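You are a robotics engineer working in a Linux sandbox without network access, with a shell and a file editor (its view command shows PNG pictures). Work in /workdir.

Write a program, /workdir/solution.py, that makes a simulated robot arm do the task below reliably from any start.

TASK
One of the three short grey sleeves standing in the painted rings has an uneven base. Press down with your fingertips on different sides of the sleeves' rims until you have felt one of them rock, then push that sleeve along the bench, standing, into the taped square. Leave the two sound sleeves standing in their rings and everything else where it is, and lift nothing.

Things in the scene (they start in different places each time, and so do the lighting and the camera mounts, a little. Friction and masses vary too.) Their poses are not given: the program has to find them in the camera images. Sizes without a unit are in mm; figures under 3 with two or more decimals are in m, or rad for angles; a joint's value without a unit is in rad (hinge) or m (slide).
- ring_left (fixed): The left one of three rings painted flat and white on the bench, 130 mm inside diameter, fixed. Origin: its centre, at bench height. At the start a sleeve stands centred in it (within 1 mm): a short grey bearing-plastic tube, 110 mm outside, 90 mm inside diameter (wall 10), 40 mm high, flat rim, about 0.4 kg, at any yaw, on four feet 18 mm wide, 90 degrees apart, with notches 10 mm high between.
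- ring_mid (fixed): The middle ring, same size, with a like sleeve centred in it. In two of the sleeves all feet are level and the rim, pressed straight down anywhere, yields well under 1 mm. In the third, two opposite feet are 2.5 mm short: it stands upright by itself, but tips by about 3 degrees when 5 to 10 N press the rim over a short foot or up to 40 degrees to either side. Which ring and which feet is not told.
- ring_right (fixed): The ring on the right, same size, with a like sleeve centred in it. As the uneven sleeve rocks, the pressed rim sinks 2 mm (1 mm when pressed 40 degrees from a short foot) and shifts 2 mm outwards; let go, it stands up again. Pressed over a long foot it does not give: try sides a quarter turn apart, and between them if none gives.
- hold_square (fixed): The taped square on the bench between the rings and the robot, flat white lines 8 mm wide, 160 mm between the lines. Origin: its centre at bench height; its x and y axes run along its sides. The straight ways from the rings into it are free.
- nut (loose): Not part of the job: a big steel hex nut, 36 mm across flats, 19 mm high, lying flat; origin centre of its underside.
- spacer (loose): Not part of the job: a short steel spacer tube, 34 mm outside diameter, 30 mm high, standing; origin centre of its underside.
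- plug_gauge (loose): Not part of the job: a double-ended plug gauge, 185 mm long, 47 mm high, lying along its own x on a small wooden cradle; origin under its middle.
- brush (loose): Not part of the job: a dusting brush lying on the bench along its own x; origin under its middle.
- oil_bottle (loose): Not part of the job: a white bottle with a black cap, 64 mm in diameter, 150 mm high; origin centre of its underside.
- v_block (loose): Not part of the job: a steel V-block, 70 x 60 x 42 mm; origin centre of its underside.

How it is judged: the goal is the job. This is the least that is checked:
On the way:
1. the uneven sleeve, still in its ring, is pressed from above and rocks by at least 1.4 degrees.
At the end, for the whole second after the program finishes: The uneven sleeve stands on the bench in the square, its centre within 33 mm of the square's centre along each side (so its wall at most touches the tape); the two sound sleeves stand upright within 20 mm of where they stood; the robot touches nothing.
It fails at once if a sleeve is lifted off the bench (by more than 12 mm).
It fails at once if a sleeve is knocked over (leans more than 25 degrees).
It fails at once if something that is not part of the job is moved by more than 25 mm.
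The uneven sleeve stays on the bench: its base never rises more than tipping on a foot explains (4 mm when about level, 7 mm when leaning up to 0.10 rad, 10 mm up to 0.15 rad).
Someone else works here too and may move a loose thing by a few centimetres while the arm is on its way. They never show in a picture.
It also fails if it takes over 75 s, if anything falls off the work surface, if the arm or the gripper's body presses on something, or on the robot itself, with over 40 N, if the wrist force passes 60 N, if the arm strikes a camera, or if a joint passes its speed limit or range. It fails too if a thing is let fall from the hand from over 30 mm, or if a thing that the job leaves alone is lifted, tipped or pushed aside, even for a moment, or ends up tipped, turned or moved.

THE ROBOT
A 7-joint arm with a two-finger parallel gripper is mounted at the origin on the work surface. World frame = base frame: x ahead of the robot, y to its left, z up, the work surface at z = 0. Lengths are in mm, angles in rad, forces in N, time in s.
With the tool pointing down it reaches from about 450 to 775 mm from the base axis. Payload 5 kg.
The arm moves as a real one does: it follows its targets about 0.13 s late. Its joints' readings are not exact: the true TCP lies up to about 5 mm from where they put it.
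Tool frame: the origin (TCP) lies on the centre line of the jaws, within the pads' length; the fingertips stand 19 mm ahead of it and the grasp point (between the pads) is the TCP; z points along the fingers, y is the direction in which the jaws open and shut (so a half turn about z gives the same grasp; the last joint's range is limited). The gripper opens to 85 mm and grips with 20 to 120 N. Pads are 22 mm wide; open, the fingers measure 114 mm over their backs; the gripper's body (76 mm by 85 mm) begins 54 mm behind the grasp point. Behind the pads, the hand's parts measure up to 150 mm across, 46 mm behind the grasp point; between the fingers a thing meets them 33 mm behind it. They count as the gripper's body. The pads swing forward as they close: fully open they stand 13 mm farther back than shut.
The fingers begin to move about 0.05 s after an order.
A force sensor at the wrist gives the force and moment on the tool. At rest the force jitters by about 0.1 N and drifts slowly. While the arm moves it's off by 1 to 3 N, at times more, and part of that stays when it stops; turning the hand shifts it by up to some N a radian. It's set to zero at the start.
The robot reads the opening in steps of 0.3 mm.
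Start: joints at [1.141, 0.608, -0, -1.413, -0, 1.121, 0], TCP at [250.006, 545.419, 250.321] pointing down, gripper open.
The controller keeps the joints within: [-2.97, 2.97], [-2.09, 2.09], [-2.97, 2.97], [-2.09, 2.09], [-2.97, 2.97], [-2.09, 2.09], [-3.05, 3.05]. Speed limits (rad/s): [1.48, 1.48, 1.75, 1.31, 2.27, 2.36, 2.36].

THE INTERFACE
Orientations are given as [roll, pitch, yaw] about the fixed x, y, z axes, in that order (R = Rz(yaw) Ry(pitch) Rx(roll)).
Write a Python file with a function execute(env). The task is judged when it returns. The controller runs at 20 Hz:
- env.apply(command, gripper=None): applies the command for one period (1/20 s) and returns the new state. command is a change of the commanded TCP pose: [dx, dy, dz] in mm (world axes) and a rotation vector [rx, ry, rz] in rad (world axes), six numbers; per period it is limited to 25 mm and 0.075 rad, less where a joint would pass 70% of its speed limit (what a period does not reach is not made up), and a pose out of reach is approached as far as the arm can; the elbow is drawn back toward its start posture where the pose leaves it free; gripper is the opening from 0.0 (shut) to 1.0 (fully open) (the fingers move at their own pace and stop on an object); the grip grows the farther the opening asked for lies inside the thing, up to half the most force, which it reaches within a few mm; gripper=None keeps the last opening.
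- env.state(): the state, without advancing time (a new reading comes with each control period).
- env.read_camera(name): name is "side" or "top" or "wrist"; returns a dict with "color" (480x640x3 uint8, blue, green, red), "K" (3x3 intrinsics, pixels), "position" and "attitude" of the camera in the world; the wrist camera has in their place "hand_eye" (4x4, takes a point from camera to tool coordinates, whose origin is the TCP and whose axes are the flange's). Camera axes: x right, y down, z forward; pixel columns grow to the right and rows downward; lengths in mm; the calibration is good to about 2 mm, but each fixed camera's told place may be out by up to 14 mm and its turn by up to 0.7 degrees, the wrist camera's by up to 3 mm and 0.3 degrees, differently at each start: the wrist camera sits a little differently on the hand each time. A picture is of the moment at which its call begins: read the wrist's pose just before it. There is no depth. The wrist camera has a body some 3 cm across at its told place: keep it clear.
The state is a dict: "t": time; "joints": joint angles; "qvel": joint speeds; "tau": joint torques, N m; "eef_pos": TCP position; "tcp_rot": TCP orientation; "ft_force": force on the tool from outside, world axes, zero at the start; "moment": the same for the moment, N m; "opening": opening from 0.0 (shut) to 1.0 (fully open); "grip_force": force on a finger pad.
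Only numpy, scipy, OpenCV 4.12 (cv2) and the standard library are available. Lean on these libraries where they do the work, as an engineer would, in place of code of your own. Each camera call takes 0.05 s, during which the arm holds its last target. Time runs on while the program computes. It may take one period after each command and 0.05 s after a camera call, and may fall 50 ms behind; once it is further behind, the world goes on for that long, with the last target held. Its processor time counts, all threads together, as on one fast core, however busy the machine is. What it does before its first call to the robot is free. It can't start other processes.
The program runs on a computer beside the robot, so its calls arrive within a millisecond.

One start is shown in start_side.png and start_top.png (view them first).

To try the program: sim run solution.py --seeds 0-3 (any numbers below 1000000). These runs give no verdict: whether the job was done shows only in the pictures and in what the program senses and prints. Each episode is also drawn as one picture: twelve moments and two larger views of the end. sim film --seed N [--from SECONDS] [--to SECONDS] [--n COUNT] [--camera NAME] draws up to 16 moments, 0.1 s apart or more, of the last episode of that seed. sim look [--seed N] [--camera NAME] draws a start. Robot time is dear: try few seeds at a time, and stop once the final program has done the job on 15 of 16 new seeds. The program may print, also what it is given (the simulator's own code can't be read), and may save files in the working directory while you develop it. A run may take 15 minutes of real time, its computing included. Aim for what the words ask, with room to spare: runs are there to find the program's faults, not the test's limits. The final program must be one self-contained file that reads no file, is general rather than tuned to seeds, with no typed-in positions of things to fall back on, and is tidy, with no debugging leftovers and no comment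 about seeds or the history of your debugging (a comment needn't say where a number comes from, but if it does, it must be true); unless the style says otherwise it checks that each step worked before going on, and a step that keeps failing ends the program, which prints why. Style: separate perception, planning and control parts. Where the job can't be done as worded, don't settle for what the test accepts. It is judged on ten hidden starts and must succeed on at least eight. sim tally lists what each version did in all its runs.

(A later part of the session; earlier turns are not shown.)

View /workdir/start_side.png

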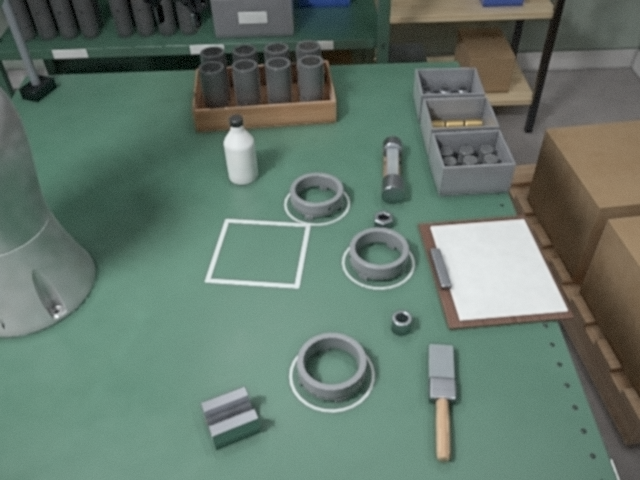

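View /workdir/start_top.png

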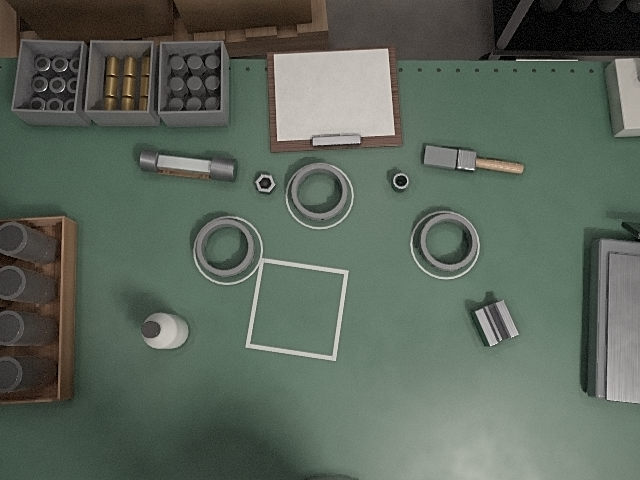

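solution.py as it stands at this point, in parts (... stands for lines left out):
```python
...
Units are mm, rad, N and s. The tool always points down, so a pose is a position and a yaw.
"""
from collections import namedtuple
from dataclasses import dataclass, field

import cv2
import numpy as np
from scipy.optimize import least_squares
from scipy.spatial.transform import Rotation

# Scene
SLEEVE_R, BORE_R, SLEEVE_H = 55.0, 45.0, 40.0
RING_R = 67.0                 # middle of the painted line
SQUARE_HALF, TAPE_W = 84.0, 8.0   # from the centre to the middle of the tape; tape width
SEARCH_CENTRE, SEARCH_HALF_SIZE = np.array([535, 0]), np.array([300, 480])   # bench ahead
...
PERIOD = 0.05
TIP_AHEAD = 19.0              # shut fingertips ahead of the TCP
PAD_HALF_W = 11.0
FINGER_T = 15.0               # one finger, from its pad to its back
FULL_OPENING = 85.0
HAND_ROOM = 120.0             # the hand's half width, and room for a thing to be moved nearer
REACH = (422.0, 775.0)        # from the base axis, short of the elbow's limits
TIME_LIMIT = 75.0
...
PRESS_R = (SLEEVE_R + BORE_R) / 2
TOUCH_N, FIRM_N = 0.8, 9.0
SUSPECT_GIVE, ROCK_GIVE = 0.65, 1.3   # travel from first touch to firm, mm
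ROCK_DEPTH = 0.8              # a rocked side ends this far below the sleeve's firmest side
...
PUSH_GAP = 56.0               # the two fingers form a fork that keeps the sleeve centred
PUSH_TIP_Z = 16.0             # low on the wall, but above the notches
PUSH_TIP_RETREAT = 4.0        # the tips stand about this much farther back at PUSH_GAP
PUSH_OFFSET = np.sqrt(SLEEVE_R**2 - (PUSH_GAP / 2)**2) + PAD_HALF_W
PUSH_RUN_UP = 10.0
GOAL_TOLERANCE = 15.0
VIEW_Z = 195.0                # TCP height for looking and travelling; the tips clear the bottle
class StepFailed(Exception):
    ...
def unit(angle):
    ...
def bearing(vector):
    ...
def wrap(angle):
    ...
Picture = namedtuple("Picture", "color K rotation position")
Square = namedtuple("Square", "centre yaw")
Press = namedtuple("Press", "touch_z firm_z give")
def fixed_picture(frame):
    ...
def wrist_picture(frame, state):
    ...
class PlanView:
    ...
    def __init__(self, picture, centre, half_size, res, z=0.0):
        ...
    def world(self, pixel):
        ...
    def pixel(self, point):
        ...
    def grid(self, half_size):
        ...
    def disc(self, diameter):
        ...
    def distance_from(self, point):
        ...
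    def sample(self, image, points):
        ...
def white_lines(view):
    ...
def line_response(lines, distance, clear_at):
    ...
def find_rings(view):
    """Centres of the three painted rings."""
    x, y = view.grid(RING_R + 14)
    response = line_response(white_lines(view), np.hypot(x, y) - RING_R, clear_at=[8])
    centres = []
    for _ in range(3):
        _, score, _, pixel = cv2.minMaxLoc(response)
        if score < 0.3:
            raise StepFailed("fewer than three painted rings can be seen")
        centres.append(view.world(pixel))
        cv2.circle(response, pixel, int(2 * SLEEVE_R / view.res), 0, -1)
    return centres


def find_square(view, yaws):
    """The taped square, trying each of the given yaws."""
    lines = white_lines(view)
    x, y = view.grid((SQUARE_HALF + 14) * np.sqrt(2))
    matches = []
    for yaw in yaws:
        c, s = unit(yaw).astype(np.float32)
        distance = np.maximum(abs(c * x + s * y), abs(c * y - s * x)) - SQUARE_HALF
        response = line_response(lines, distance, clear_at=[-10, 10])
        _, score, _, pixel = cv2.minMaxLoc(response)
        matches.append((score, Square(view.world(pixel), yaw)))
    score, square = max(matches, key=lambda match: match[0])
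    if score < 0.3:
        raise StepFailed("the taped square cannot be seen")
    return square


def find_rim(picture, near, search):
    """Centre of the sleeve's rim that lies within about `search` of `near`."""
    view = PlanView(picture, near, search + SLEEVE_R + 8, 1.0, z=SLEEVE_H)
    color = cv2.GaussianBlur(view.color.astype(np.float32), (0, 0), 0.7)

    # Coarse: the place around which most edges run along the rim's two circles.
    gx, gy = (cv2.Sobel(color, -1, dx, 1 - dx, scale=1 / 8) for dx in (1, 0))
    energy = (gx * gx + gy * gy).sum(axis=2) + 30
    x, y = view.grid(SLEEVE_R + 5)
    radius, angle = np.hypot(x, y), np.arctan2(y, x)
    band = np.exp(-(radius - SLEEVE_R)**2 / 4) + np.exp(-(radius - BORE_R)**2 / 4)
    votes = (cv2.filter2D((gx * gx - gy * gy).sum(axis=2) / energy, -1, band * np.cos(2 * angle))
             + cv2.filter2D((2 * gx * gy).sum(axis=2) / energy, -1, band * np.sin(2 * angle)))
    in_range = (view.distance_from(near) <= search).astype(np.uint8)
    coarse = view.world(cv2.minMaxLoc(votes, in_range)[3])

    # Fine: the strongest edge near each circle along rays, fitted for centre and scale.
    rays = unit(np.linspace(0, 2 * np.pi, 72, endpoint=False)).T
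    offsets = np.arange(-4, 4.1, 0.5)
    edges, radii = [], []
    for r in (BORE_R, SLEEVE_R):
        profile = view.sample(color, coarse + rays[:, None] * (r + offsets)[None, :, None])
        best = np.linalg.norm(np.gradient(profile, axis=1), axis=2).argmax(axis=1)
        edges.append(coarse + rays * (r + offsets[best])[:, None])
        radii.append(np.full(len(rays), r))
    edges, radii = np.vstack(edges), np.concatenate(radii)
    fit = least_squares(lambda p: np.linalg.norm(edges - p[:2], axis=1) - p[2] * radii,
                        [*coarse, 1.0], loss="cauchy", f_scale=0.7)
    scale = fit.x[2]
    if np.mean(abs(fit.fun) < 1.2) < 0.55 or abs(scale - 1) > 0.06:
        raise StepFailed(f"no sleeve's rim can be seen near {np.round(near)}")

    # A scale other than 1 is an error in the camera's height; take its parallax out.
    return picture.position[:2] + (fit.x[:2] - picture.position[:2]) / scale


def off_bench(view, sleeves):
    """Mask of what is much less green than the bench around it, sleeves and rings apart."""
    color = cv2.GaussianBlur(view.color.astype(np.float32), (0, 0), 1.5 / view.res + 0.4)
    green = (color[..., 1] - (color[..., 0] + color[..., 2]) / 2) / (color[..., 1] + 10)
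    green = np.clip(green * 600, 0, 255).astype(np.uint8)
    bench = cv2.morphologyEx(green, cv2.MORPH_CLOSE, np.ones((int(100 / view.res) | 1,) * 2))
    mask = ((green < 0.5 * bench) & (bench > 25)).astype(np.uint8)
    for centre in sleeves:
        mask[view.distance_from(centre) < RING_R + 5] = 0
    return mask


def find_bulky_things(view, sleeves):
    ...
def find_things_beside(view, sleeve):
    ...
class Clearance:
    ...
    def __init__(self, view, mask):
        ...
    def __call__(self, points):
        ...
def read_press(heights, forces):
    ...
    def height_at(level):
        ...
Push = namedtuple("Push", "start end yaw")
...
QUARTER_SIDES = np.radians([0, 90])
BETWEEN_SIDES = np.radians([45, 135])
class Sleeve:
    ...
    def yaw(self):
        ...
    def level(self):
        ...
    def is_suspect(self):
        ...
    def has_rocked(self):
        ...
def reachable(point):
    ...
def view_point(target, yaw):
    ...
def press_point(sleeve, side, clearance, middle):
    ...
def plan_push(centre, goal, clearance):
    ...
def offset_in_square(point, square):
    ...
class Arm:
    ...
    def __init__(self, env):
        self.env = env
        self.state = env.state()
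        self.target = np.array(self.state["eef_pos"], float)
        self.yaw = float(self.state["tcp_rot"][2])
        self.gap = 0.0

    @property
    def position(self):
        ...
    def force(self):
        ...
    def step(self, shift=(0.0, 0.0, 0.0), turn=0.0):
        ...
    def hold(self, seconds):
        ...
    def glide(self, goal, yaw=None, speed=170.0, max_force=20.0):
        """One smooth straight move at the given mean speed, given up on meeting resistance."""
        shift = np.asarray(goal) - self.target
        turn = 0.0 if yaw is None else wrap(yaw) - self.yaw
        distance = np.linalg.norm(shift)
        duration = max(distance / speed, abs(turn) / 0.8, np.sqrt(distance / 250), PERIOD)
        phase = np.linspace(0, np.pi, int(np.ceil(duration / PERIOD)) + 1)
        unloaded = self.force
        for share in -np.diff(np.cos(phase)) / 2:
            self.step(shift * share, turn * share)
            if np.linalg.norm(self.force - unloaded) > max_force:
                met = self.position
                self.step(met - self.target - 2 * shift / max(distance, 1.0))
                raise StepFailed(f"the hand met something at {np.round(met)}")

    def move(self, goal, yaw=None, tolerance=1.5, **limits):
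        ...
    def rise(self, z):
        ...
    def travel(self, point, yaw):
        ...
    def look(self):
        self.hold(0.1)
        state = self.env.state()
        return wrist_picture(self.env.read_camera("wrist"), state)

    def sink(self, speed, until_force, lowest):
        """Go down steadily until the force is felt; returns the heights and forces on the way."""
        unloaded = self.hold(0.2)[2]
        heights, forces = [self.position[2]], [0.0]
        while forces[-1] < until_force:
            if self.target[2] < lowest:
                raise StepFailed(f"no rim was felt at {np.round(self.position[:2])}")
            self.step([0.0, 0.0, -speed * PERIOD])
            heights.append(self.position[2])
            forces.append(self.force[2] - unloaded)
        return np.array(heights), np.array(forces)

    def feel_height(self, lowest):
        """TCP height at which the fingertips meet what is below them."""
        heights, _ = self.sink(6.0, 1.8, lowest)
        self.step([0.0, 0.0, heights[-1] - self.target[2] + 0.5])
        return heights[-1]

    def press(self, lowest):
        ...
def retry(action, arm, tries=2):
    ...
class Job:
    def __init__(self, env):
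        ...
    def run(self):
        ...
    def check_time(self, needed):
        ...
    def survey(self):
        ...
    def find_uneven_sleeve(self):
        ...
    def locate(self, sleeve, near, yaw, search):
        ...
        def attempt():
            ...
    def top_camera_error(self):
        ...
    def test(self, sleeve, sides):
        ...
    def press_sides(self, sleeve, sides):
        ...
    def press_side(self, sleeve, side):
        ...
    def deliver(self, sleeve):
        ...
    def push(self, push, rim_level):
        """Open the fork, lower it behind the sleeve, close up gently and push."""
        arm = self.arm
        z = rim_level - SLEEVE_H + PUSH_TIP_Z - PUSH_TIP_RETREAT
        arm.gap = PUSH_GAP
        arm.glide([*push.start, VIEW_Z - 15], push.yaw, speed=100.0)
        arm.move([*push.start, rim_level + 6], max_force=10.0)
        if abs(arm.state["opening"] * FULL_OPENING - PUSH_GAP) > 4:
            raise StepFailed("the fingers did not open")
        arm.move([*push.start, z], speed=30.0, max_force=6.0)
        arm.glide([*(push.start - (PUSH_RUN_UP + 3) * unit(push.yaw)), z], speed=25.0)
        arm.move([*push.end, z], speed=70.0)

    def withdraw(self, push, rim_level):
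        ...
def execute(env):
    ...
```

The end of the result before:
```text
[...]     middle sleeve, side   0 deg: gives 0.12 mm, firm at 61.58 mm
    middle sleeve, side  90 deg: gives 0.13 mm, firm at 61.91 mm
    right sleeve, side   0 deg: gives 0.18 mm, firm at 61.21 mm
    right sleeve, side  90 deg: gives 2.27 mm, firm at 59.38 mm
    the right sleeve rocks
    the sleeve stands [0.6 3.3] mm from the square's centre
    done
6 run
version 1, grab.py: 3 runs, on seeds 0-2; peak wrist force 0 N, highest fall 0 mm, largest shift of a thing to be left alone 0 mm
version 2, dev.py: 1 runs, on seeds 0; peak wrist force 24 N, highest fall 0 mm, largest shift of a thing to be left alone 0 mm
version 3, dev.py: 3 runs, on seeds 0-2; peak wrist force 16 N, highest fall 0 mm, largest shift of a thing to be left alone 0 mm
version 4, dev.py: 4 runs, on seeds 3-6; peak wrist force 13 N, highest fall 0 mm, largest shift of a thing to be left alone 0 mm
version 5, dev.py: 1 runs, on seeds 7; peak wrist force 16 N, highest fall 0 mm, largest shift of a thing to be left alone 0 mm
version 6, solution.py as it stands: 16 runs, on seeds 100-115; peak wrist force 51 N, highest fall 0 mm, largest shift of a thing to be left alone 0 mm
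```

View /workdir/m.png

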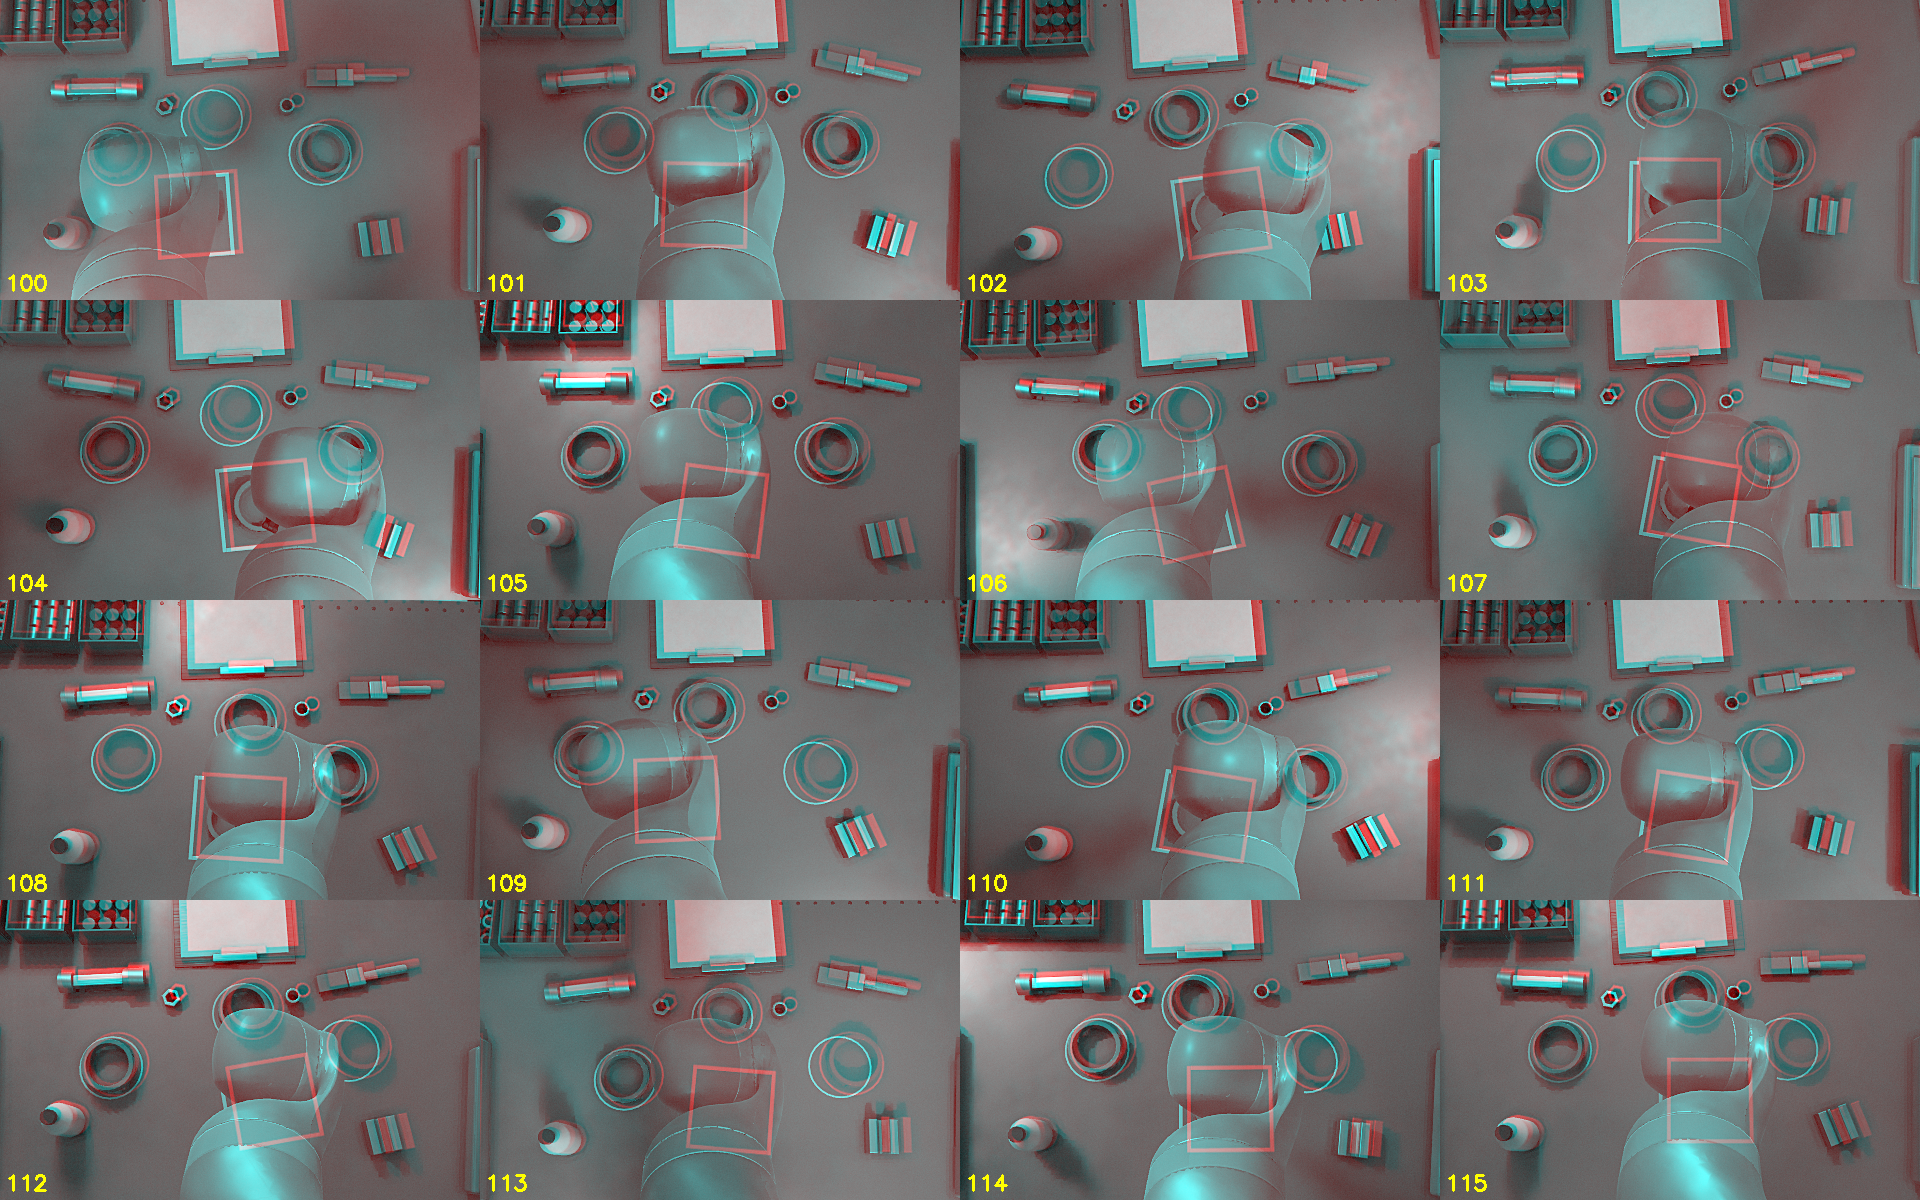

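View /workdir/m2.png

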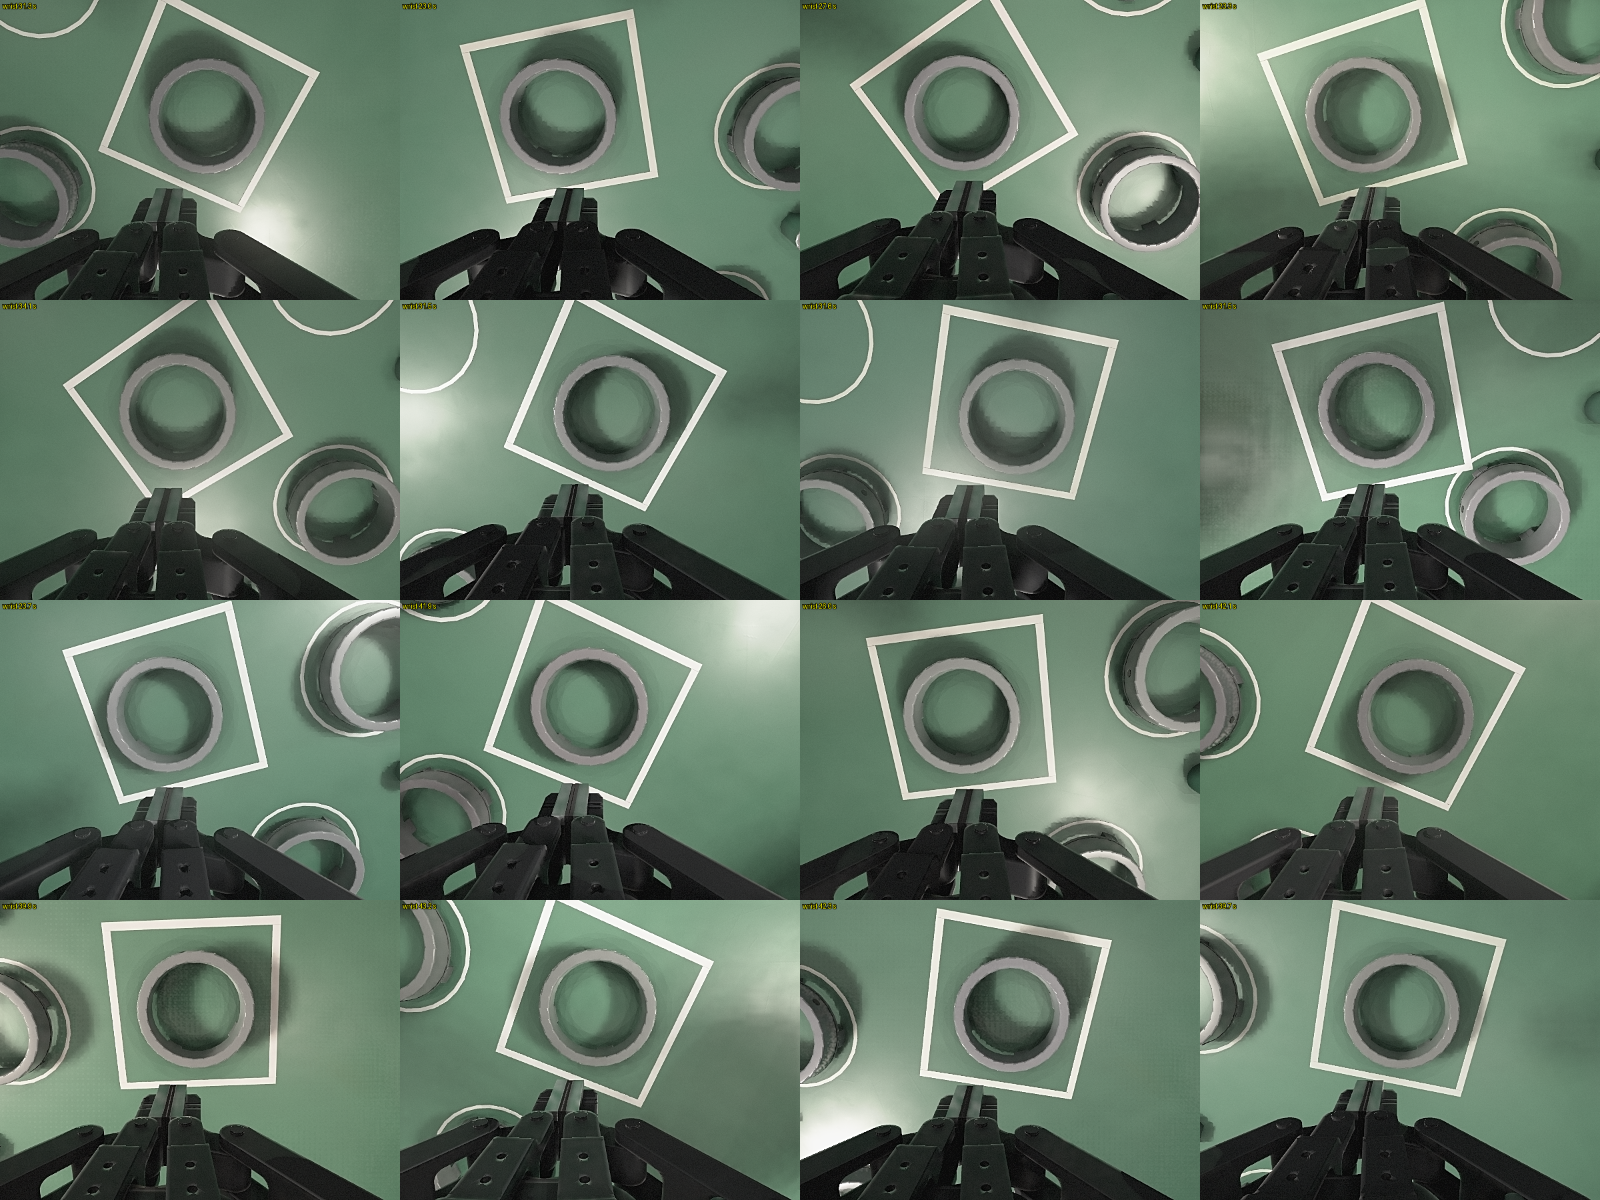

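```bash
cd /workdir; cat solution.py rec.py > dev.py; sim run dev.py --seeds 114 | grep -v sleeve; sim run dev.py --seeds 111 | grep -v side; python3 - <<'E'
import pickle,glob,numpy as np
log,pics=pickle.load(open(sorted(glob.glob('data/r_*'))[-2],'rb'))
T=pics[0][1]['eef_pos'].copy()
for c,s in log:
    T+=c[:3]
    if 1.6<s['t']<5.5: print('%.2f'%s['t'],c[:3].round(1),T.round(1),s['eef_pos'].round(1),s['ft_force'].round(1),s['qvel'].round(2))
E
```

```text
seed 114: ran (42.47 s, 0.07 s of it while the program computed)
  peaks (forces smoothed over 0.04 s; joint_speed as a share of its limit): {'wrist_N': 51.16, 'joint_speed': 0.51}
  printed:
    trying again: the hand met something at [507. 197.  62.]
    done
    data/r_1799222712017.pkl
seed 114 drawn, picture: /workdir/pics/film_29_114.png
1 run
seed 111: ran (41.91 s, 0.06 s of it while the program computed)
  peaks (forces smoothed over 0.04 s; joint_speed as a share of its limit): {'wrist_N': 15.55, 'joint_speed': 0.52}
  printed:
    the right sleeve rocks
    the sleeve stands [-4.1  1.2] mm from the square's centre
    done
    data/r_1799222748101.pkl
seed 111 drawn, picture: /workdir/pics/film_30_111.png
1 run
1.62 [  7.7 -10.4  -1.6] [477.2 238.2 203.1] [458.  265.  207.2] [ 0.6 -1.   0.5] [-0.47  0.12 -0.11  0.07  0.09 -0.03 -0.1 ]
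1.67 [ 7.1 -9.6 -1.5] [484.3 228.6 201.6] [466.3 253.7 205.5] [ 0.9 -0.3 -0.1] [-0.45  0.13 -0.1   0.09  0.08 -0.03 -0.08]
1.72 [ 6.5 -8.7 -1.3] [490.7 219.9 200.3] [474.1 243.1 203.8] [ 1.2 -0.9 -0.6] [-0.42  0.13 -0.08  0.11  0.07 -0.01 -0.07]
1.77 [ 5.8 -7.8 -1.2] [496.5 212.  199.1] [481.3 233.2 202.3] [ 1.2 -0.2 -1.2] [-0.39  0.13 -0.06  0.11  0.06 -0.   -0.06]
1.82 [ 5.1 -6.9 -1.1] [501.6 205.1 198. ] [487.9 224.2 200.9] [ 0.9 -1.8 -0.8] [-0.36  0.13 -0.05  0.12  0.06 -0.   -0.05]
1.87 [ 4.4 -5.9 -0.9] [506.  199.2 197.1] [493.9 216.  199.7] [ 0.9 -0.1 -0.8] [-0.33  0.12 -0.04  0.12  0.04  0.01 -0.03]
1.92 [ 3.6 -4.9 -0.8] [509.6 194.3 196.4] [499.2 208.7 198.6] [ 1.9 -1.7 -0.3] [-0.3   0.1  -0.02  0.11  0.04  0.01 -0.03]
1.97 [ 2.8 -3.8 -0.6] [512.5 190.5 195.8] [503.8 202.5 197.6] [ 0.7  0.1 -0.4] [-0.26  0.09 -0.01  0.1   0.02  0.01 -0.01]
2.02 [ 2.  -2.8 -0.4] [514.5 187.7 195.3] [507.6 197.2 196.8] [ 0.5 -0.8 -0.3] [-0.22  0.08  0.01  0.09  0.01  0.01 -0.01]
2.07 [ 1.2 -1.7 -0.3] [515.7 186.1 195.1] [510.7 193.  196.1] [ 0.6 -0.7 -0.1] [-0.18  0.06  0.02  0.07 -0.    0.01  0.  ]
2.12 [ 0.4 -0.6 -0.1] [516.2 185.5 195. ] [513.  189.8 195.7] [ 0.8 -1.1 -0. ] [-0.14  0.04  0.03  0.05 -0.02  0.    0.01]
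2.17 [0. 0. 0.] [516.2 185.5 195. ] [514.6 187.7 195.3] [ 0.4 -0.3 -0.4] [-0.11  0.02  0.05  0.03 -0.03  0.    0.02]
2.22 [0. 0. 0.] [516.2 185.5 195. ] [515.4 186.5 195.2] [-0.1 -0.6 -0.5] [-0.08  0.01  0.06  0.02 -0.04  0.    0.03]
2.27 [0. 0. 0.] [516.2 185.5 195. ] [515.8 186.  195.1] [-0.1 -0.5 -0.5] [-0.06  0.    0.06  0.01 -0.04 -0.    0.03]
2.32 [0. 0. 0.] [516.2 185.5 195. ] [516.  185.7 195. ] [-0.1 -0.4 -0.4] [-0.05 -0.    0.06  0.   -0.04 -0.    0.03]
2.37 [0. 0. 0.] [516.2 185.5 195. ] [516.1 185.6 195. ] [-0.1 -0.3 -0.4] [-0.05 -0.01  0.06 -0.   -0.04  0.    0.03]
2.42 [0. 0. 0.] [516.2 185.5 195. ] [516.1 185.6 195. ] [ 0.  -0.5 -0.3] [-0.05 -0.    0.06 -0.   -0.04  0.    0.03]
2.47 [0. 0. 0.] [516.2 185.5 195. ] [516.1 185.5 195. ] [-0.1 -0.4 -0.2] [-0.05 -0.    0.06 -0.   -0.04 -0.    0.03]
2.52 [0. 0. 0.] [516.2 185.5 195. ] [516.1 185.5 195. ] [-0.1 -0.3 -0.2] [-0.05 -0.    0.06  0.   -0.04 -0.    0.03]
2.62 [-0.1  0.1 -1.4] [516.1 185.7 193.6] [516.2 185.5 195. ] [-0.2 -0.3 -0. ] [-0.03  0.    0.04 -0.   -0.03 -0.01  0.02]
2.67 [-0.3  0.4 -4.1] [515.8 186.  189.6] [516.2 185.6 194.5] [-0.1 -0.2  0.7] [-0.03  0.02  0.05 -0.02 -0.02 -0.04  0.02]
2.72 [-0.5  0.6 -6.6] [515.3 186.7 183. ] [516.1 185.8 192.8] [ 0.3 -0.1  1.4] [-0.03  0.07  0.06 -0.04 -0.02 -0.12  0.02]
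2.77 [-0.6  0.8 -8.8] [514.6 187.5 174.2] [515.9 186.1 189.2] [-0.  -0.2  1.3] [-0.03  0.13  0.07 -0.07 -0.01 -0.2   0.03]
2.82 [ -0.8   1.  -10.7] [513.9 188.5 163.5] [515.5 186.7 183.4] [0.  0.2 1.4] [-0.03  0.19  0.08 -0.1  -0.   -0.3   0.03]
2.87 [ -0.9   1.1 -12. ] [513.  189.6 151.5] [515.1 187.4 175.6] [-1.5 -0.3  1.7] [-0.03  0.25  0.09 -0.12  0.01 -0.38  0.03]
2.92 [ -0.9   1.2 -12.9] [512.1 190.8 138.6] [514.4 188.4 165.9] [-0.3  0.7  0.7] [-0.03  0.31  0.1  -0.13  0.01 -0.44  0.03]
2.97 [ -0.9   1.2 -13.2] [511.1 192.  125.4] [513.6 189.4 154.8] [-0.7 -0.   0.1] [-0.02  0.36  0.1  -0.13  0.02 -0.49  0.03]
3.02 [ -0.9   1.2 -12.9] [510.2 193.2 112.5] [512.8 190.5 142.7] [-0.7  0.4  0.3] [-0.03  0.39  0.11 -0.12  0.02 -0.51  0.03]
3.07 [ -0.9   1.1 -12. ] [509.3 194.4 100.5] [511.8 191.7 130.1] [-0.7  0.7 -0.6] [-0.03  0.4   0.1  -0.1   0.03 -0.51  0.04]
3.12 [ -0.8   1.  -10.7] [508.6 195.3  89.8] [510.9 192.9 117.6] [ 0.8  0.7 -0.6] [-0.02  0.4   0.1  -0.08  0.02 -0.49  0.03]
3.17 [-0.6  0.8 -8.8] [507.9 196.2  81. ] [510.  194.  105.8] [-0.6  0.6 -0.9] [-0.02  0.38  0.1  -0.06  0.02 -0.44  0.03]
3.22 [-0.5  0.6 -6.6] [507.5 196.8  74.4] [509.1 194.9  95.1] [-0.5  0.2 -1.9] [-0.02  0.34  0.09 -0.05  0.01 -0.39  0.03]
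3.27 [-0.3  0.4 -4.1] [507.2 197.2  70.4] [508.4 195.7  86. ] [ 0.2  0.6 -2.8] [-0.02  0.28  0.07 -0.03  0.   -0.31  0.03]
3.32 [-0.1  0.1 -1.4] [507.1 197.3  69. ] [507.7 196.3  78.9] [ 0.3 -0.8 -3.3] [-0.02  0.21  0.07 -0.02 -0.01 -0.23  0.03]
3.37 [0. 0. 0.] [507.1 197.3  69. ] [507.3 196.8  74.1] [ 0.1  0.  -2.3] [-0.02  0.13  0.05 -0.01 -0.02 -0.14  0.03]
3.42 [0. 0. 0.] [507.1 197.3  69. ] [507.1 197.   71.4] [-0.3 -0.2 -1.2] [-0.03  0.06  0.05 -0.01 -0.03 -0.07  0.03]
3.47 [0. 0. 0.] [507.1 197.3  69. ] [507.  197.1  70.1] [-0.1 -0.2 -0.7] [-0.02  0.03  0.04 -0.   -0.03 -0.03  0.03]
3.52 [0. 0. 0.] [507.1 197.3  69. ] [507.  197.2  69.5] [ 0.1  0.6 -0.2] [-0.02  0.02  0.03 -0.   -0.03 -0.02  0.03]
3.57 [0. 0. 0.] [507.1 197.3  69. ] [507.  197.3  69.2] [-0.2  0.2  0.1] [-0.03  0.01  0.04 -0.   -0.04 -0.01  0.03]
3.62 [0. 0. 0.] [507.1 197.3  69. ] [507.1 197.3  69.1] [-0.2  0.1  0. ] [-0.02  0.    0.04  0.   -0.04 -0.01  0.03]
3.67 [0. 0. 0.] [507.1 197.3  69. ] [507.1 197.3  69.1] [-0.1  0.3  0.3] [-0.02 -0.    0.03  0.   -0.03 -0.01  0.03]
3.72 [0. 0. 0.] [507.1 197.3  69. ] [507.1 197.3  69. ] [ 0. -0.  0.] [-0.03  0.    0.03 -0.   -0.03 -0.    0.02]
3.77 [0. 0. 0.] [507.1 197.3  69. ] [507.1 197.3  69. ] [ 0.1  0.2 -0.1] [-0.02  0.    0.03  0.   -0.03 -0.    0.03]
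3.82 [0. 0. 0.] [507.1 197.3  69. ] [507.1 197.3  69. ] [0.1 0.2 0.1] [-0.02 -0.    0.03 -0.   -0.03  0.    0.02]
3.87 [ 0.   0.  -0.3] [507.1 197.3  68.7] [507.1 197.3  69. ] [-0.   0.2  0.1] [-0.02 -0.    0.03  0.   -0.03 -0.01  0.03]
3.92 [ 0.   0.  -0.3] [507.1 197.3  68.4] [507.1 197.3  68.9] [0.  0.2 0.3] [-0.02  0.    0.03  0.   -0.03 -0.01  0.02]
3.97 [ 0.   0.  -0.3] [507.1 197.3  68.1] [507.1 197.3  68.7] [ 0.2 -0.2  0. ] [-0.02  0.    0.03  0.   -0.03 -0.01  0.02]
4.02 [ 0.   0.  -0.3] [507.1 197.3  67.8] [507.1 197.3  68.5] [0.3 0.1 0.2] [-0.02  0.01  0.03  0.   -0.03 -0.01  0.03]
4.07 [ 0.   0.  -0.3] [507.1 197.3  67.5] [507.1 197.3  68.2] [ 0.1  0.7 -0.3] [-0.02  0.01  0.03  0.   -0.03 -0.01  0.02]
4.12 [ 0.   0.  -0.3] [507.1 197.3  67.2] [507.1 197.3  67.9] [0.  0.3 0.1] [-0.02  0.01  0.03  0.   -0.03 -0.01  0.02]
4.17 [ 0.   0.  -0.3] [507.1 197.3  66.9] [507.1 197.3  67.6] [ 0.1  0.2 -0. ] [-0.02  0.01  0.03  0.   -0.03 -0.01  0.02]
4.22 [ 0.   0.  -0.3] [507.1 197.3  66.6] [507.1 197.3  67.3] [0.2 0.2 0.3] [-0.02  0.01  0.03  0.   -0.03 -0.01  0.02]
4.27 [ 0.   0.  -0.3] [507.1 197.3  66.3] [507.1 197.3  67. ] [ 0.   0.1 -0.1] [-0.02  0.01  0.03  0.   -0.03 -0.01  0.02]
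4.32 [ 0.   0.  -0.3] [507.1 197.3  66. ] [507.1 197.3  66.7] [-0.4  0.2 -0.1] [-0.02  0.01  0.03 -0.01 -0.03 -0.01  0.02]
4.37 [ 0.   0.  -0.3] [507.1 197.3  65.7] [507.1 197.3  66.4] [-0.4  0.5 -0.2] [-0.02  0.01  0.03 -0.   -0.03 -0.01  0.02]
4.42 [ 0.   0.  -0.3] [507.1 197.3  65.4] [507.1 197.3  66.1] [-0.1  0.  -0.3] [-0.02  0.01  0.02  0.   -0.03 -0.01  0.02]
4.47 [ 0.   0.  -0.3] [507.1 197.3  65.1] [507.1 197.3  65.8] [ 0.2  0.1 -0.2] [-0.02  0.01  0.03  0.   -0.03 -0.01  0.02]
4.52 [ 0.   0.  -0.3] [507.1 197.3  64.8] [507.1 197.3  65.5] [ 0.3 -0.2 -0.1] [-0.02  0.01  0.03 -0.   -0.03 -0.01  0.02]
4.57 [ 0.   0.  -0.3] [507.1 197.3  64.5] [507.1 197.3  65.2] [-0.1 -0.   0.3] [-0.02  0.01  0.02  0.   -0.02 -0.01  0.02]
4.62 [ 0.   0.  -0.3] [507.1 197.3  64.2] [507.1 197.3  64.9] [ 0.2 -0.3  0.4] [-0.02  0.01  0.02 -0.   -0.03 -0.01  0.02]
4.67 [ 0.   0.  -0.3] [507.1 197.3  63.9] [507.1 197.3  64.6] [0.4 0.  0.3] [-0.02  0.01  0.02  0.   -0.02 -0.01  0.02]
4.72 [ 0.   0.  -0.3] [507.1 197.3  63.6] [507.1 197.3  64.3] [ 0.1 -0.1  0.2] [-0.02  0.01  0.02 -0.   -0.02 -0.01  0.02]
4.77 [ 0.   0.  -0.3] [507.1 197.3  63.3] [507.1 197.3  64. ] [-0.3 -0.1 -0. ] [-0.02  0.01  0.02 -0.   -0.03 -0.01  0.02]
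4.82 [ 0.   0.  -0.3] [507.1 197.3  63. ] [507.1 197.3  63.7] [-0.2 -0.1  0.2] [-0.01  0.01  0.03  0.   -0.02 -0.01  0.02]
4.87 [ 0.   0.  -0.3] [507.1 197.3  62.7] [507.1 197.3  63.4] [ 0.1 -0.1  0.2] [-0.02  0.01  0.02 -0.   -0.02 -0.01  0.02]
4.92 [ 0.   0.  -0.3] [507.1 197.3  62.4] [507.1 197.3  63.1] [ 0.1 -0.1  0.2] [-0.02  0.01  0.02 -0.   -0.03 -0.01  0.02]
4.97 [ 0.   0.  -0.3] [507.1 197.3  62.1] [507.1 197.3  62.8] [ 0.3 -0.   0.1] [-0.02  0.01  0.02 -0.   -0.02 -0.01  0.02]
5.02 [ 0.   0.  -0.3] [507.1 197.3  61.8] [507.1 197.3  62.5] [ 0.3 -0.2  0. ] [-0.01  0.01  0.02  0.   -0.02 -0.01  0.02]
5.07 [ 0.   0.  -0.3] [507.1 197.3  61.5] [507.1 197.3  62.2] [ 0.2 -0.4  0.3] [-0.01  0.01  0.02  0.   -0.02 -0.01  0.01]
5.12 [ 0.   0.  -0.3] [507.1 197.3  61.2] [507.1 197.3  61.9] [-0.2 -0.2  0.1] [-0.01  0.01  0.02  0.   -0.02 -0.01  0.02]
5.17 [ 0.   0.  -0.3] [507.1 197.3  60.9] [507.1 197.3  61.6] [-0.  -0.4 -0.2] [-0.02  0.01  0.02  0.   -0.02 -0.01  0.02]
5.22 [ 0.   0.  -0.3] [507.1 197.3  60.6] [507.1 197.3  61.3] [-0.2 -0.4  0.2] [-0.01  0.01  0.02  0.   -0.02 -0.01  0.02]
5.27 [ 0.   0.  -0.3] [507.1 197.3  60.3] [507.1 197.3  61.1] [-3.4 -1.4 14.2] [-0.01  0.    0.02  0.   -0.02  0.    0.01]
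5.32 [0.  0.  1.3] [507.1 197.3  61.6] [507.1 197.3  61.1] [-4.9 -1.9 20.7] [-0.01 -0.    0.01  0.   -0.02  0.    0.01]
5.37 [-0.   0.   0.5] [507.1 197.3  62.1] [507.1 197.3  61.2] [-3.  -1.1  7.4] [-0.01 -0.01  0.02 -0.   -0.02  0.    0.02]
5.42 [-0.   0.   0.5] [507.1 197.3  62.6] [507.1 197.3  61.5] [-0.3 -0.1 -0.3] [-0.01 -0.02  0.02 -0.   -0.02  0.01  0.02]
5.47 [ 0.   0.  -3.1] [507.1 197.3  59.5] [507.1 197.3  61.9] [-0.2 -0.1  0.7] [-0.01  0.    0.02  0.01 -0.02  0.    0.02]
```

```bash
cd /workdir; python3 - <<'E'
s=open('solution.py').read()
def rep(x,y):
    global s
    assert s.count(x)==1,x
    s=s.replace(x,y)
rep("        self.gap = 0.0\n\n    @property","        self.gap = 0.0\n        self.unloaded = self.force    # the sensor's reading when the hand last rested free\n\n    @property")
rep("        unloaded = self.force\n        for share","        heading = shift / max(distance, 1.0)\n        for share")
rep("if np.linalg.norm(self.force - unloaded) > max_force:","if (self.unloaded - self.force) @ heading > max_force:")
rep("2 * shift / max(distance, 1.0))","2 * heading)")
rep("        self.hold(0.1)\n        state","        self.unloaded = self.hold(0.1)\n        state")
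rep("        unloaded = self.hold(0.2)[2]\n","        self.unloaded = self.hold(0.2)\n")
rep("self.force[2] - unloaded)","self.force[2] - self.unloaded[2])")
rep("self.sink(6.0, 1.8, lowest)","self.sink(5.0, 1.8, lowest)")
rep("self.target[2] + 0.5])\n","self.target[2] + 1.0])\n        self.hold(0.15)\n")
rep('''        if abs(arm.state["opening"]''','''        arm.unloaded = arm.hold(0.1)
        if abs(arm.state["opening"]''')
open('solution.py','w').write(s)
E
cat > rim.py <<'E'
import pickle,glob,numpy as np,cv2
src=open('solution.py').read().replace("    scale = fit.x[2]\n","    scale = fit.x[2]; DBG.append((np.mean(abs(fit.fun)<1.2),scale,coarse-fit.x[:2],view,edges,fit))\n")
DBG=[];exec(src)
R=[]
for f in sorted(glob.glob('data/r_*'))[1:]:
    log,pics=pickle.load(open(f,'rb'))
    for n,s,p in pics:
        if n!='wrist':continue
        near=s['eef_pos'][:2]+28*unit(s['tcp_rot'][2])
        try: find_rim(wrist_picture(p,s),near,60)
        except StepFailed as e: print(e)
        d=DBG[-1];R.append(d);print(f[-10:],'%.2f %.3f'%d[:2],d[2].round(1))
R.sort(key=lambda d:d[0]);o=[]
for d in R[:4]:
    v=d[3];a=cv2.resize(v.color,None,fx=3,fy=3,interpolation=cv2.INTER_CUBIC)
    for e,r in zip(d[4],d[5].fun): cv2.circle(a,tuple((v.pixel(e)*3+1).round().astype(int)),1,(0,255,0) if abs(r)<1.2 else (0,0,255),-1)
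    o.append(a[130:610,130:610])
cv2.imwrite('m.png',np.hstack(o))
E
python3 rim.py
```

View /workdir/m.png

```text
278426.pkl 0.81 1.009 [0.3 0.3]
278426.pkl 0.83 1.010 [ 0.3 -0.3]
278426.pkl 0.99 0.999 [0.  0.3]
286408.pkl 0.83 1.002 [ 0.4 -0.2]
286408.pkl 0.78 1.005 [-0.2 -0.3]
286408.pkl 0.65 1.016 [ 0.2 -0.4]
286408.pkl 0.92 0.992 [ 0.  -0.2]
288513.pkl 0.78 1.008 [ 0.2 -0.2]
288513.pkl 0.75 1.006 [0.1 0.3]
288513.pkl 0.78 1.003 [-0.   0.2]
288513.pkl 0.95 0.992 [-0.6 -0.2]
382858.pkl 0.71 1.011 [-0.5 -0.3]
382858.pkl 0.69 1.011 [-0.3  0.5]
382858.pkl 0.94 0.985 [ 0.  -0.5]
383104.pkl 0.83 1.009 [ 0.1 -0.3]
383104.pkl 0.78 1.018 [0.4 0.5]
383104.pkl 0.99 1.002 [-0.   0.5]
383451.pkl 0.78 1.014 [0.1 0.3]
383451.pkl 0.72 1.020 [0.3 0.2]
383451.pkl 0.91 1.002 [ 0.3 -0.2]
390062.pkl 0.76 1.004 [0.4 0.1]
390062.pkl 0.78 1.004 [0.2 0.3]
390062.pkl 0.64 1.006 [0.4 0.1]
390062.pkl 0.91 0.987 [-0.3  0.6]
451779.pkl 0.82 1.019 [0.1 0.2]
451779.pkl 0.79 1.016 [-0.1  0.1]
451779.pkl 0.77 1.007 [0.5 0.5]
451779.pkl 0.79 1.009 [-0.1  0.1]
451779.pkl 0.88 0.996 [0.2 0. ]
451779.pkl 0.94 0.996 [-0.5 -0.1]
712017.pkl 0.74 1.005 [ 0.6 -0.3]
712017.pkl 0.77 1.001 [-0.1  0.1]
712017.pkl 0.81 1.000 [-0.5 -0.4]
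712017.pkl 0.64 1.003 [-0.4  0.1]
712017.pkl 0.94 0.986 [ 0.4 -0.2]
748101.pkl 0.73 1.009 [-0.2 -0.2]
748101.pkl 0.77 1.009 [-0.2  0. ]
748101.pkl 0.69 1.009 [ 0.5 -0.1]
748101.pkl 0.56 1.041 [-1.2  1.2]
748101.pkl 0.89 0.994 [ 0.3 -0.4]
```

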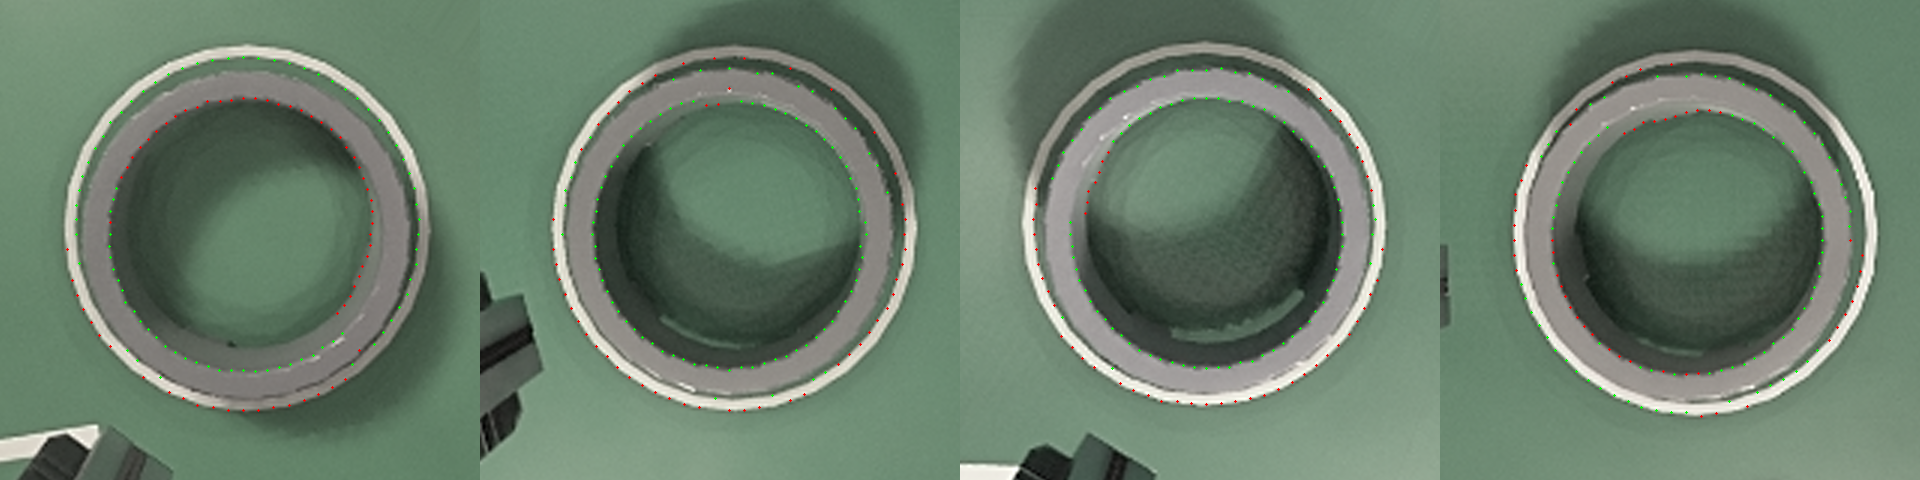

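```bash
cd /workdir; python3 - <<'E'
s=open('solution.py').read()
a=s.index('    # Coarse: the place');b=s.index('def off_bench')
s=s[:a]+'''    # An edge votes for the centres from which it would run along the rim's outer or inner
    # circle. Doubled angles ignore which side is lighter; strong edges get no extra say.
    gx, gy = (cv2.Sobel(color, -1, dx, 1 - dx, scale=1 / 8) for dx in (1, 0))
    energy = (gx * gx + gy * gy).sum(axis=2) + 30
    x, y = view.grid(SLEEVE_R + 5)
    radius, angle = np.hypot(x, y), np.arctan2(y, x)
    band = np.exp(-(radius - SLEEVE_R)**2 / 4) + np.exp(-(radius - BORE_R)**2 / 4)
    band /= band.sum()
    votes = (cv2.filter2D((gx * gx - gy * gy).sum(axis=2) / energy, -1, band * np.cos(2 * angle))
             + cv2.filter2D((2 * gx * gy).sum(axis=2) / energy, -1, band * np.sin(2 * angle)))
    in_range = (view.distance_from(near) <= search).astype(np.uint8)
    _, score, _, pixel = cv2.minMaxLoc(votes, in_range)
    if score < 0.4:
        raise StepFailed(f"no sleeve's rim can be seen near {np.round(near)}")
    return view.world(pixel)


'''+s[b:]
s=s.replace("from scipy.optimize import least_squares\n","")
open('solution.py','w').write(s)
E
cat > rim.py <<'E'
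import pickle,glob,numpy as np,cv2
src=open('solution.py').read().replace("    if score < 0.4:\n","    cv2.circle(in_range,pixel,4,0,-1);DBG.append((score,cv2.minMaxLoc(votes,in_range)[1]))\n    if score < 0.0:\n")
src=src.replace("    if score < 0.3:\n        raise StepFailed(\"the taped","    SQ.append(score)\n    if score < 0.3:\n        raise StepFailed(\"the taped").replace("        if score < 0.3:\n","        RG.append(score)\n        if score < 0.3:\n")
DBG=[];SQ=[];RG=[];exec(src)
for f in sorted(glob.glob('data/r_*'))[1:]:
    log,pics=pickle.load(open(f,'rb'))
    class E:
        def state(s):return pics[0][1]
        def read_camera(s,n):return pics[0][2]
    j=Job(E());j.survey()
    for n,s,p in pics:
        if n!='wrist':continue
        near=s['eef_pos'][:2]+28*unit(s['tcp_rot'][2]);P=wrist_picture(p,s)
        c=find_rim(P,near,60)
    find_square(PlanView(P,c,140,2.),j.square.yaw+np.radians(np.arange(-2,3)))
D=np.array(DBG);print(np.sort(D[:,0]).round(2),np.sort(D[:,0]-D[:,1]).round(2),np.sort(D[:,1]).round(2),np.round(SQ,2).reshape(-1,3),np.min(RG),sep='\n')
E
python3 rim.py
```

```text
[0.63 0.65 0.66 0.67 0.68 0.68 0.7  0.7  0.71 0.71 0.72 0.73 0.73 0.73
 0.74 0.74 0.74 0.74 0.75 0.75 0.75 0.75 0.76 0.76 0.76 0.76 0.76 0.77
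 0.77 0.77 0.77 0.78 0.78 0.79 0.79 0.8  0.8  0.81 0.81 0.83]
[0.12 0.14 0.14 0.14 0.15 0.15 0.15 0.15 0.16 0.16 0.16 0.16 0.16 0.17
 0.17 0.17 0.18 0.18 0.18 0.19 0.19 0.2  0.2  0.2  0.2  0.2  0.21 0.21
 0.22 0.23 0.23 0.24 0.25 0.25 0.25 0.26 0.27 0.29 0.29 0.32]
[0.38 0.4  0.41 0.42 0.44 0.44 0.44 0.45 0.45 0.46 0.47 0.54 0.54 0.55
 0.55 0.56 0.56 0.57 0.57 0.58 0.58 0.59 0.59 0.59 0.59 0.59 0.6  0.6
 0.6  0.6  0.6  0.6  0.6  0.61 0.61 0.61 0.62 0.63 0.63 0.64]
[[0.85 0.93 0.82]
 [0.9  0.93 0.9 ]
 [0.92 0.93 0.9 ]
 [0.84 0.92 0.87]
 [0.9  0.93 0.86]
 [0.93 0.94 0.84]
 [0.87 0.93 0.87]
 [0.94 0.93 0.92]
 [0.9  0.93 0.94]
 [0.93 0.93 0.9 ]]
0.6548736095428467
```

```bash
cd /workdir; sed -i 's/    if score < 0.4:/    if score < 0.45:/' solution.py; (sim run solution.py --seeds 114; sim run solution.py --seeds 111; sim run solution.py --seeds 200-205) | grep -v drawn
```

```text
seed 114: ran (40.68 s, 0.07 s of it while the program computed)
  peaks (forces smoothed over 0.04 s; joint_speed as a share of its limit): {'wrist_N': 13.44, 'joint_speed': 0.51}
  printed:
    left sleeve, side   0 deg: gives 0.15 mm, firm at 61.23 mm
    left sleeve, side  90 deg: gives 0.16 mm, firm at 61.53 mm
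    middle sleeve, side   0 deg: gives 0.15 mm, firm at 61.58 mm
    middle sleeve, side  90 deg: gives 0.19 mm, firm at 61.88 mm
    right sleeve, side   0 deg: gives 1.88 mm, firm at 59.42 mm
    right sleeve, side  90 deg: gives 1.35 mm, firm at 60.28 mm
    the right sleeve rocks
    the sleeve stands [ 1.1 -0.1] mm from the square's centre
    done
1 run
seed 111: ran (42.62 s, 0.07 s of it while the program computed)
  peaks (forces smoothed over 0.04 s; joint_speed as a share of its limit): {'wrist_N': 11.66, 'joint_speed': 0.52}
  printed:
    left sleeve, side   0 deg: gives 0.11 mm, firm at 61.08 mm
    left sleeve, side  90 deg: gives 0.16 mm, firm at 61.35 mm
    middle sleeve, side   0 deg: gives 0.17 mm, firm at 61.57 mm
    middle sleeve, side  90 deg: gives 0.17 mm, firm at 61.86 mm
    right sleeve, side   0 deg: gives 1.48 mm, firm at 59.90 mm
    right sleeve, side  90 deg: gives 1.77 mm, firm at 59.89 mm
    right sleeve, side  45 deg: gives 0.13 mm, firm at 61.74 mm
    the right sleeve rocks
    the sleeve stands [-4.2  1.3] mm from the square's centre
    done
1 run
seed 200: ran (36.03 s, 0.07 s of it while the program computed)
  peaks (forces smoothed over 0.04 s; joint_speed as a share of its limit): {'wrist_N': 12.89, 'joint_speed': 0.51}
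  printed:
    left sleeve, side   0 deg: gives 0.14 mm, firm at 61.80 mm
    left sleeve, side  90 deg: gives 0.17 mm, firm at 61.58 mm
    middle sleeve, side   0 deg: gives 1.34 mm, firm at 60.30 mm
    middle sleeve, side  90 deg: gives 1.84 mm, firm at 60.09 mm
    middle sleeve, side  45 deg: gives 2.43 mm, firm at 59.29 mm
    the middle sleeve rocks
    the sleeve stands [-0.5  3. ] mm from the square's centre
    done
seed 201: ran (24.12 s, 0.07 s of it while the program computed)
  peaks (forces smoothed over 0.04 s; joint_speed as a share of its limit): {'wrist_N': 12.23, 'joint_speed': 0.4}
  printed:
    left sleeve, side   0 deg: gives 2.32 mm, firm at 59.10 mm
    left sleeve, side  90 deg: gives 0.15 mm, firm at 61.67 mm
    the left sleeve rocks
    the sleeve stands [-1.  -0.1] mm from the square's centre
    done
seed 202: ran (40.62 s, 0.07 s of it while the program computed)
  peaks (forces smoothed over 0.04 s; joint_speed as a share of its limit): {'wrist_N': 13.23, 'joint_speed': 0.41}
  printed:
    left sleeve, side   0 deg: gives 0.15 mm, firm at 61.17 mm
    left sleeve, side  90 deg: gives 0.16 mm, firm at 61.45 mm
    middle sleeve, side   0 deg: gives 0.11 mm, firm at 61.57 mm
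    middle sleeve, side  90 deg: gives 0.13 mm, firm at 61.86 mm
    right sleeve, side   0 deg: gives 0.14 mm, firm at 61.17 mm
    right sleeve, side  90 deg: gives 2.30 mm, firm at 59.26 mm
    the right sleeve rocks
    the sleeve stands [-1.9  2. ] mm from the square's centre
    done
seed 203: ran (24.72 s, 0.07 s of it while the program computed)
  peaks (forces smoothed over 0.04 s; joint_speed as a share of its limit): {'wrist_N': 11.23, 'joint_speed': 0.41}
  printed:
    left sleeve, side   0 deg: gives 2.08 mm, firm at 59.31 mm
    left sleeve, side  90 deg: gives 0.36 mm, firm at 61.33 mm
    the left sleeve rocks
    the sleeve stands [-4.1 -0.5] mm from the square's centre
    done
seed 204: ran (45.96 s, 0.06 s of it while the program computed)
  peaks (forces smoothed over 0.04 s; joint_speed as a share of its limit): {'wrist_N': 12.96, 'joint_speed': 0.44}
  printed:
    left sleeve, side   0 deg: gives 0.19 mm, firm at 61.76 mm
    left sleeve, side  90 deg: gives 0.12 mm, firm at 61.57 mm
    middle sleeve, side   0 deg: gives 0.16 mm, firm at 61.53 mm
    middle sleeve, side  90 deg: gives 0.16 mm, firm at 61.82 mm
    right sleeve, side   0 deg: gives 1.95 mm, firm at 59.85 mm
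    right sleeve, side  90 deg: gives 1.40 mm, firm at 60.10 mm
    right sleeve, side  45 deg: gives 2.44 mm, firm at 59.21 mm
    the right sleeve rocks
    the sleeve stands [-1.  -0.2] mm from the square's centre
    done
seed 205: ran (42.93 s, 0.07 s of it while the program computed)
  peaks (forces smoothed over 0.04 s; joint_speed as a share of its limit): {'wrist_N': 12.51, 'joint_speed': 0.42}
  printed:
    left sleeve, side   0 deg: gives 0.13 mm, firm at 61.30 mm
    left sleeve, side  90 deg: gives 0.14 mm, firm at 61.62 mm
    middle sleeve, side   0 deg: gives 0.17 mm, firm at 61.53 mm
    middle sleeve, side  90 deg: gives 0.15 mm, firm at 61.82 mm
    right sleeve, side   0 deg: gives 2.36 mm, firm at 59.48 mm
    right sleeve, side  90 deg: gives 0.17 mm, firm at 61.53 mm
    the right sleeve rocks
    the sleeve stands [2. 2.] mm from the square's centre
    done
6 run
```

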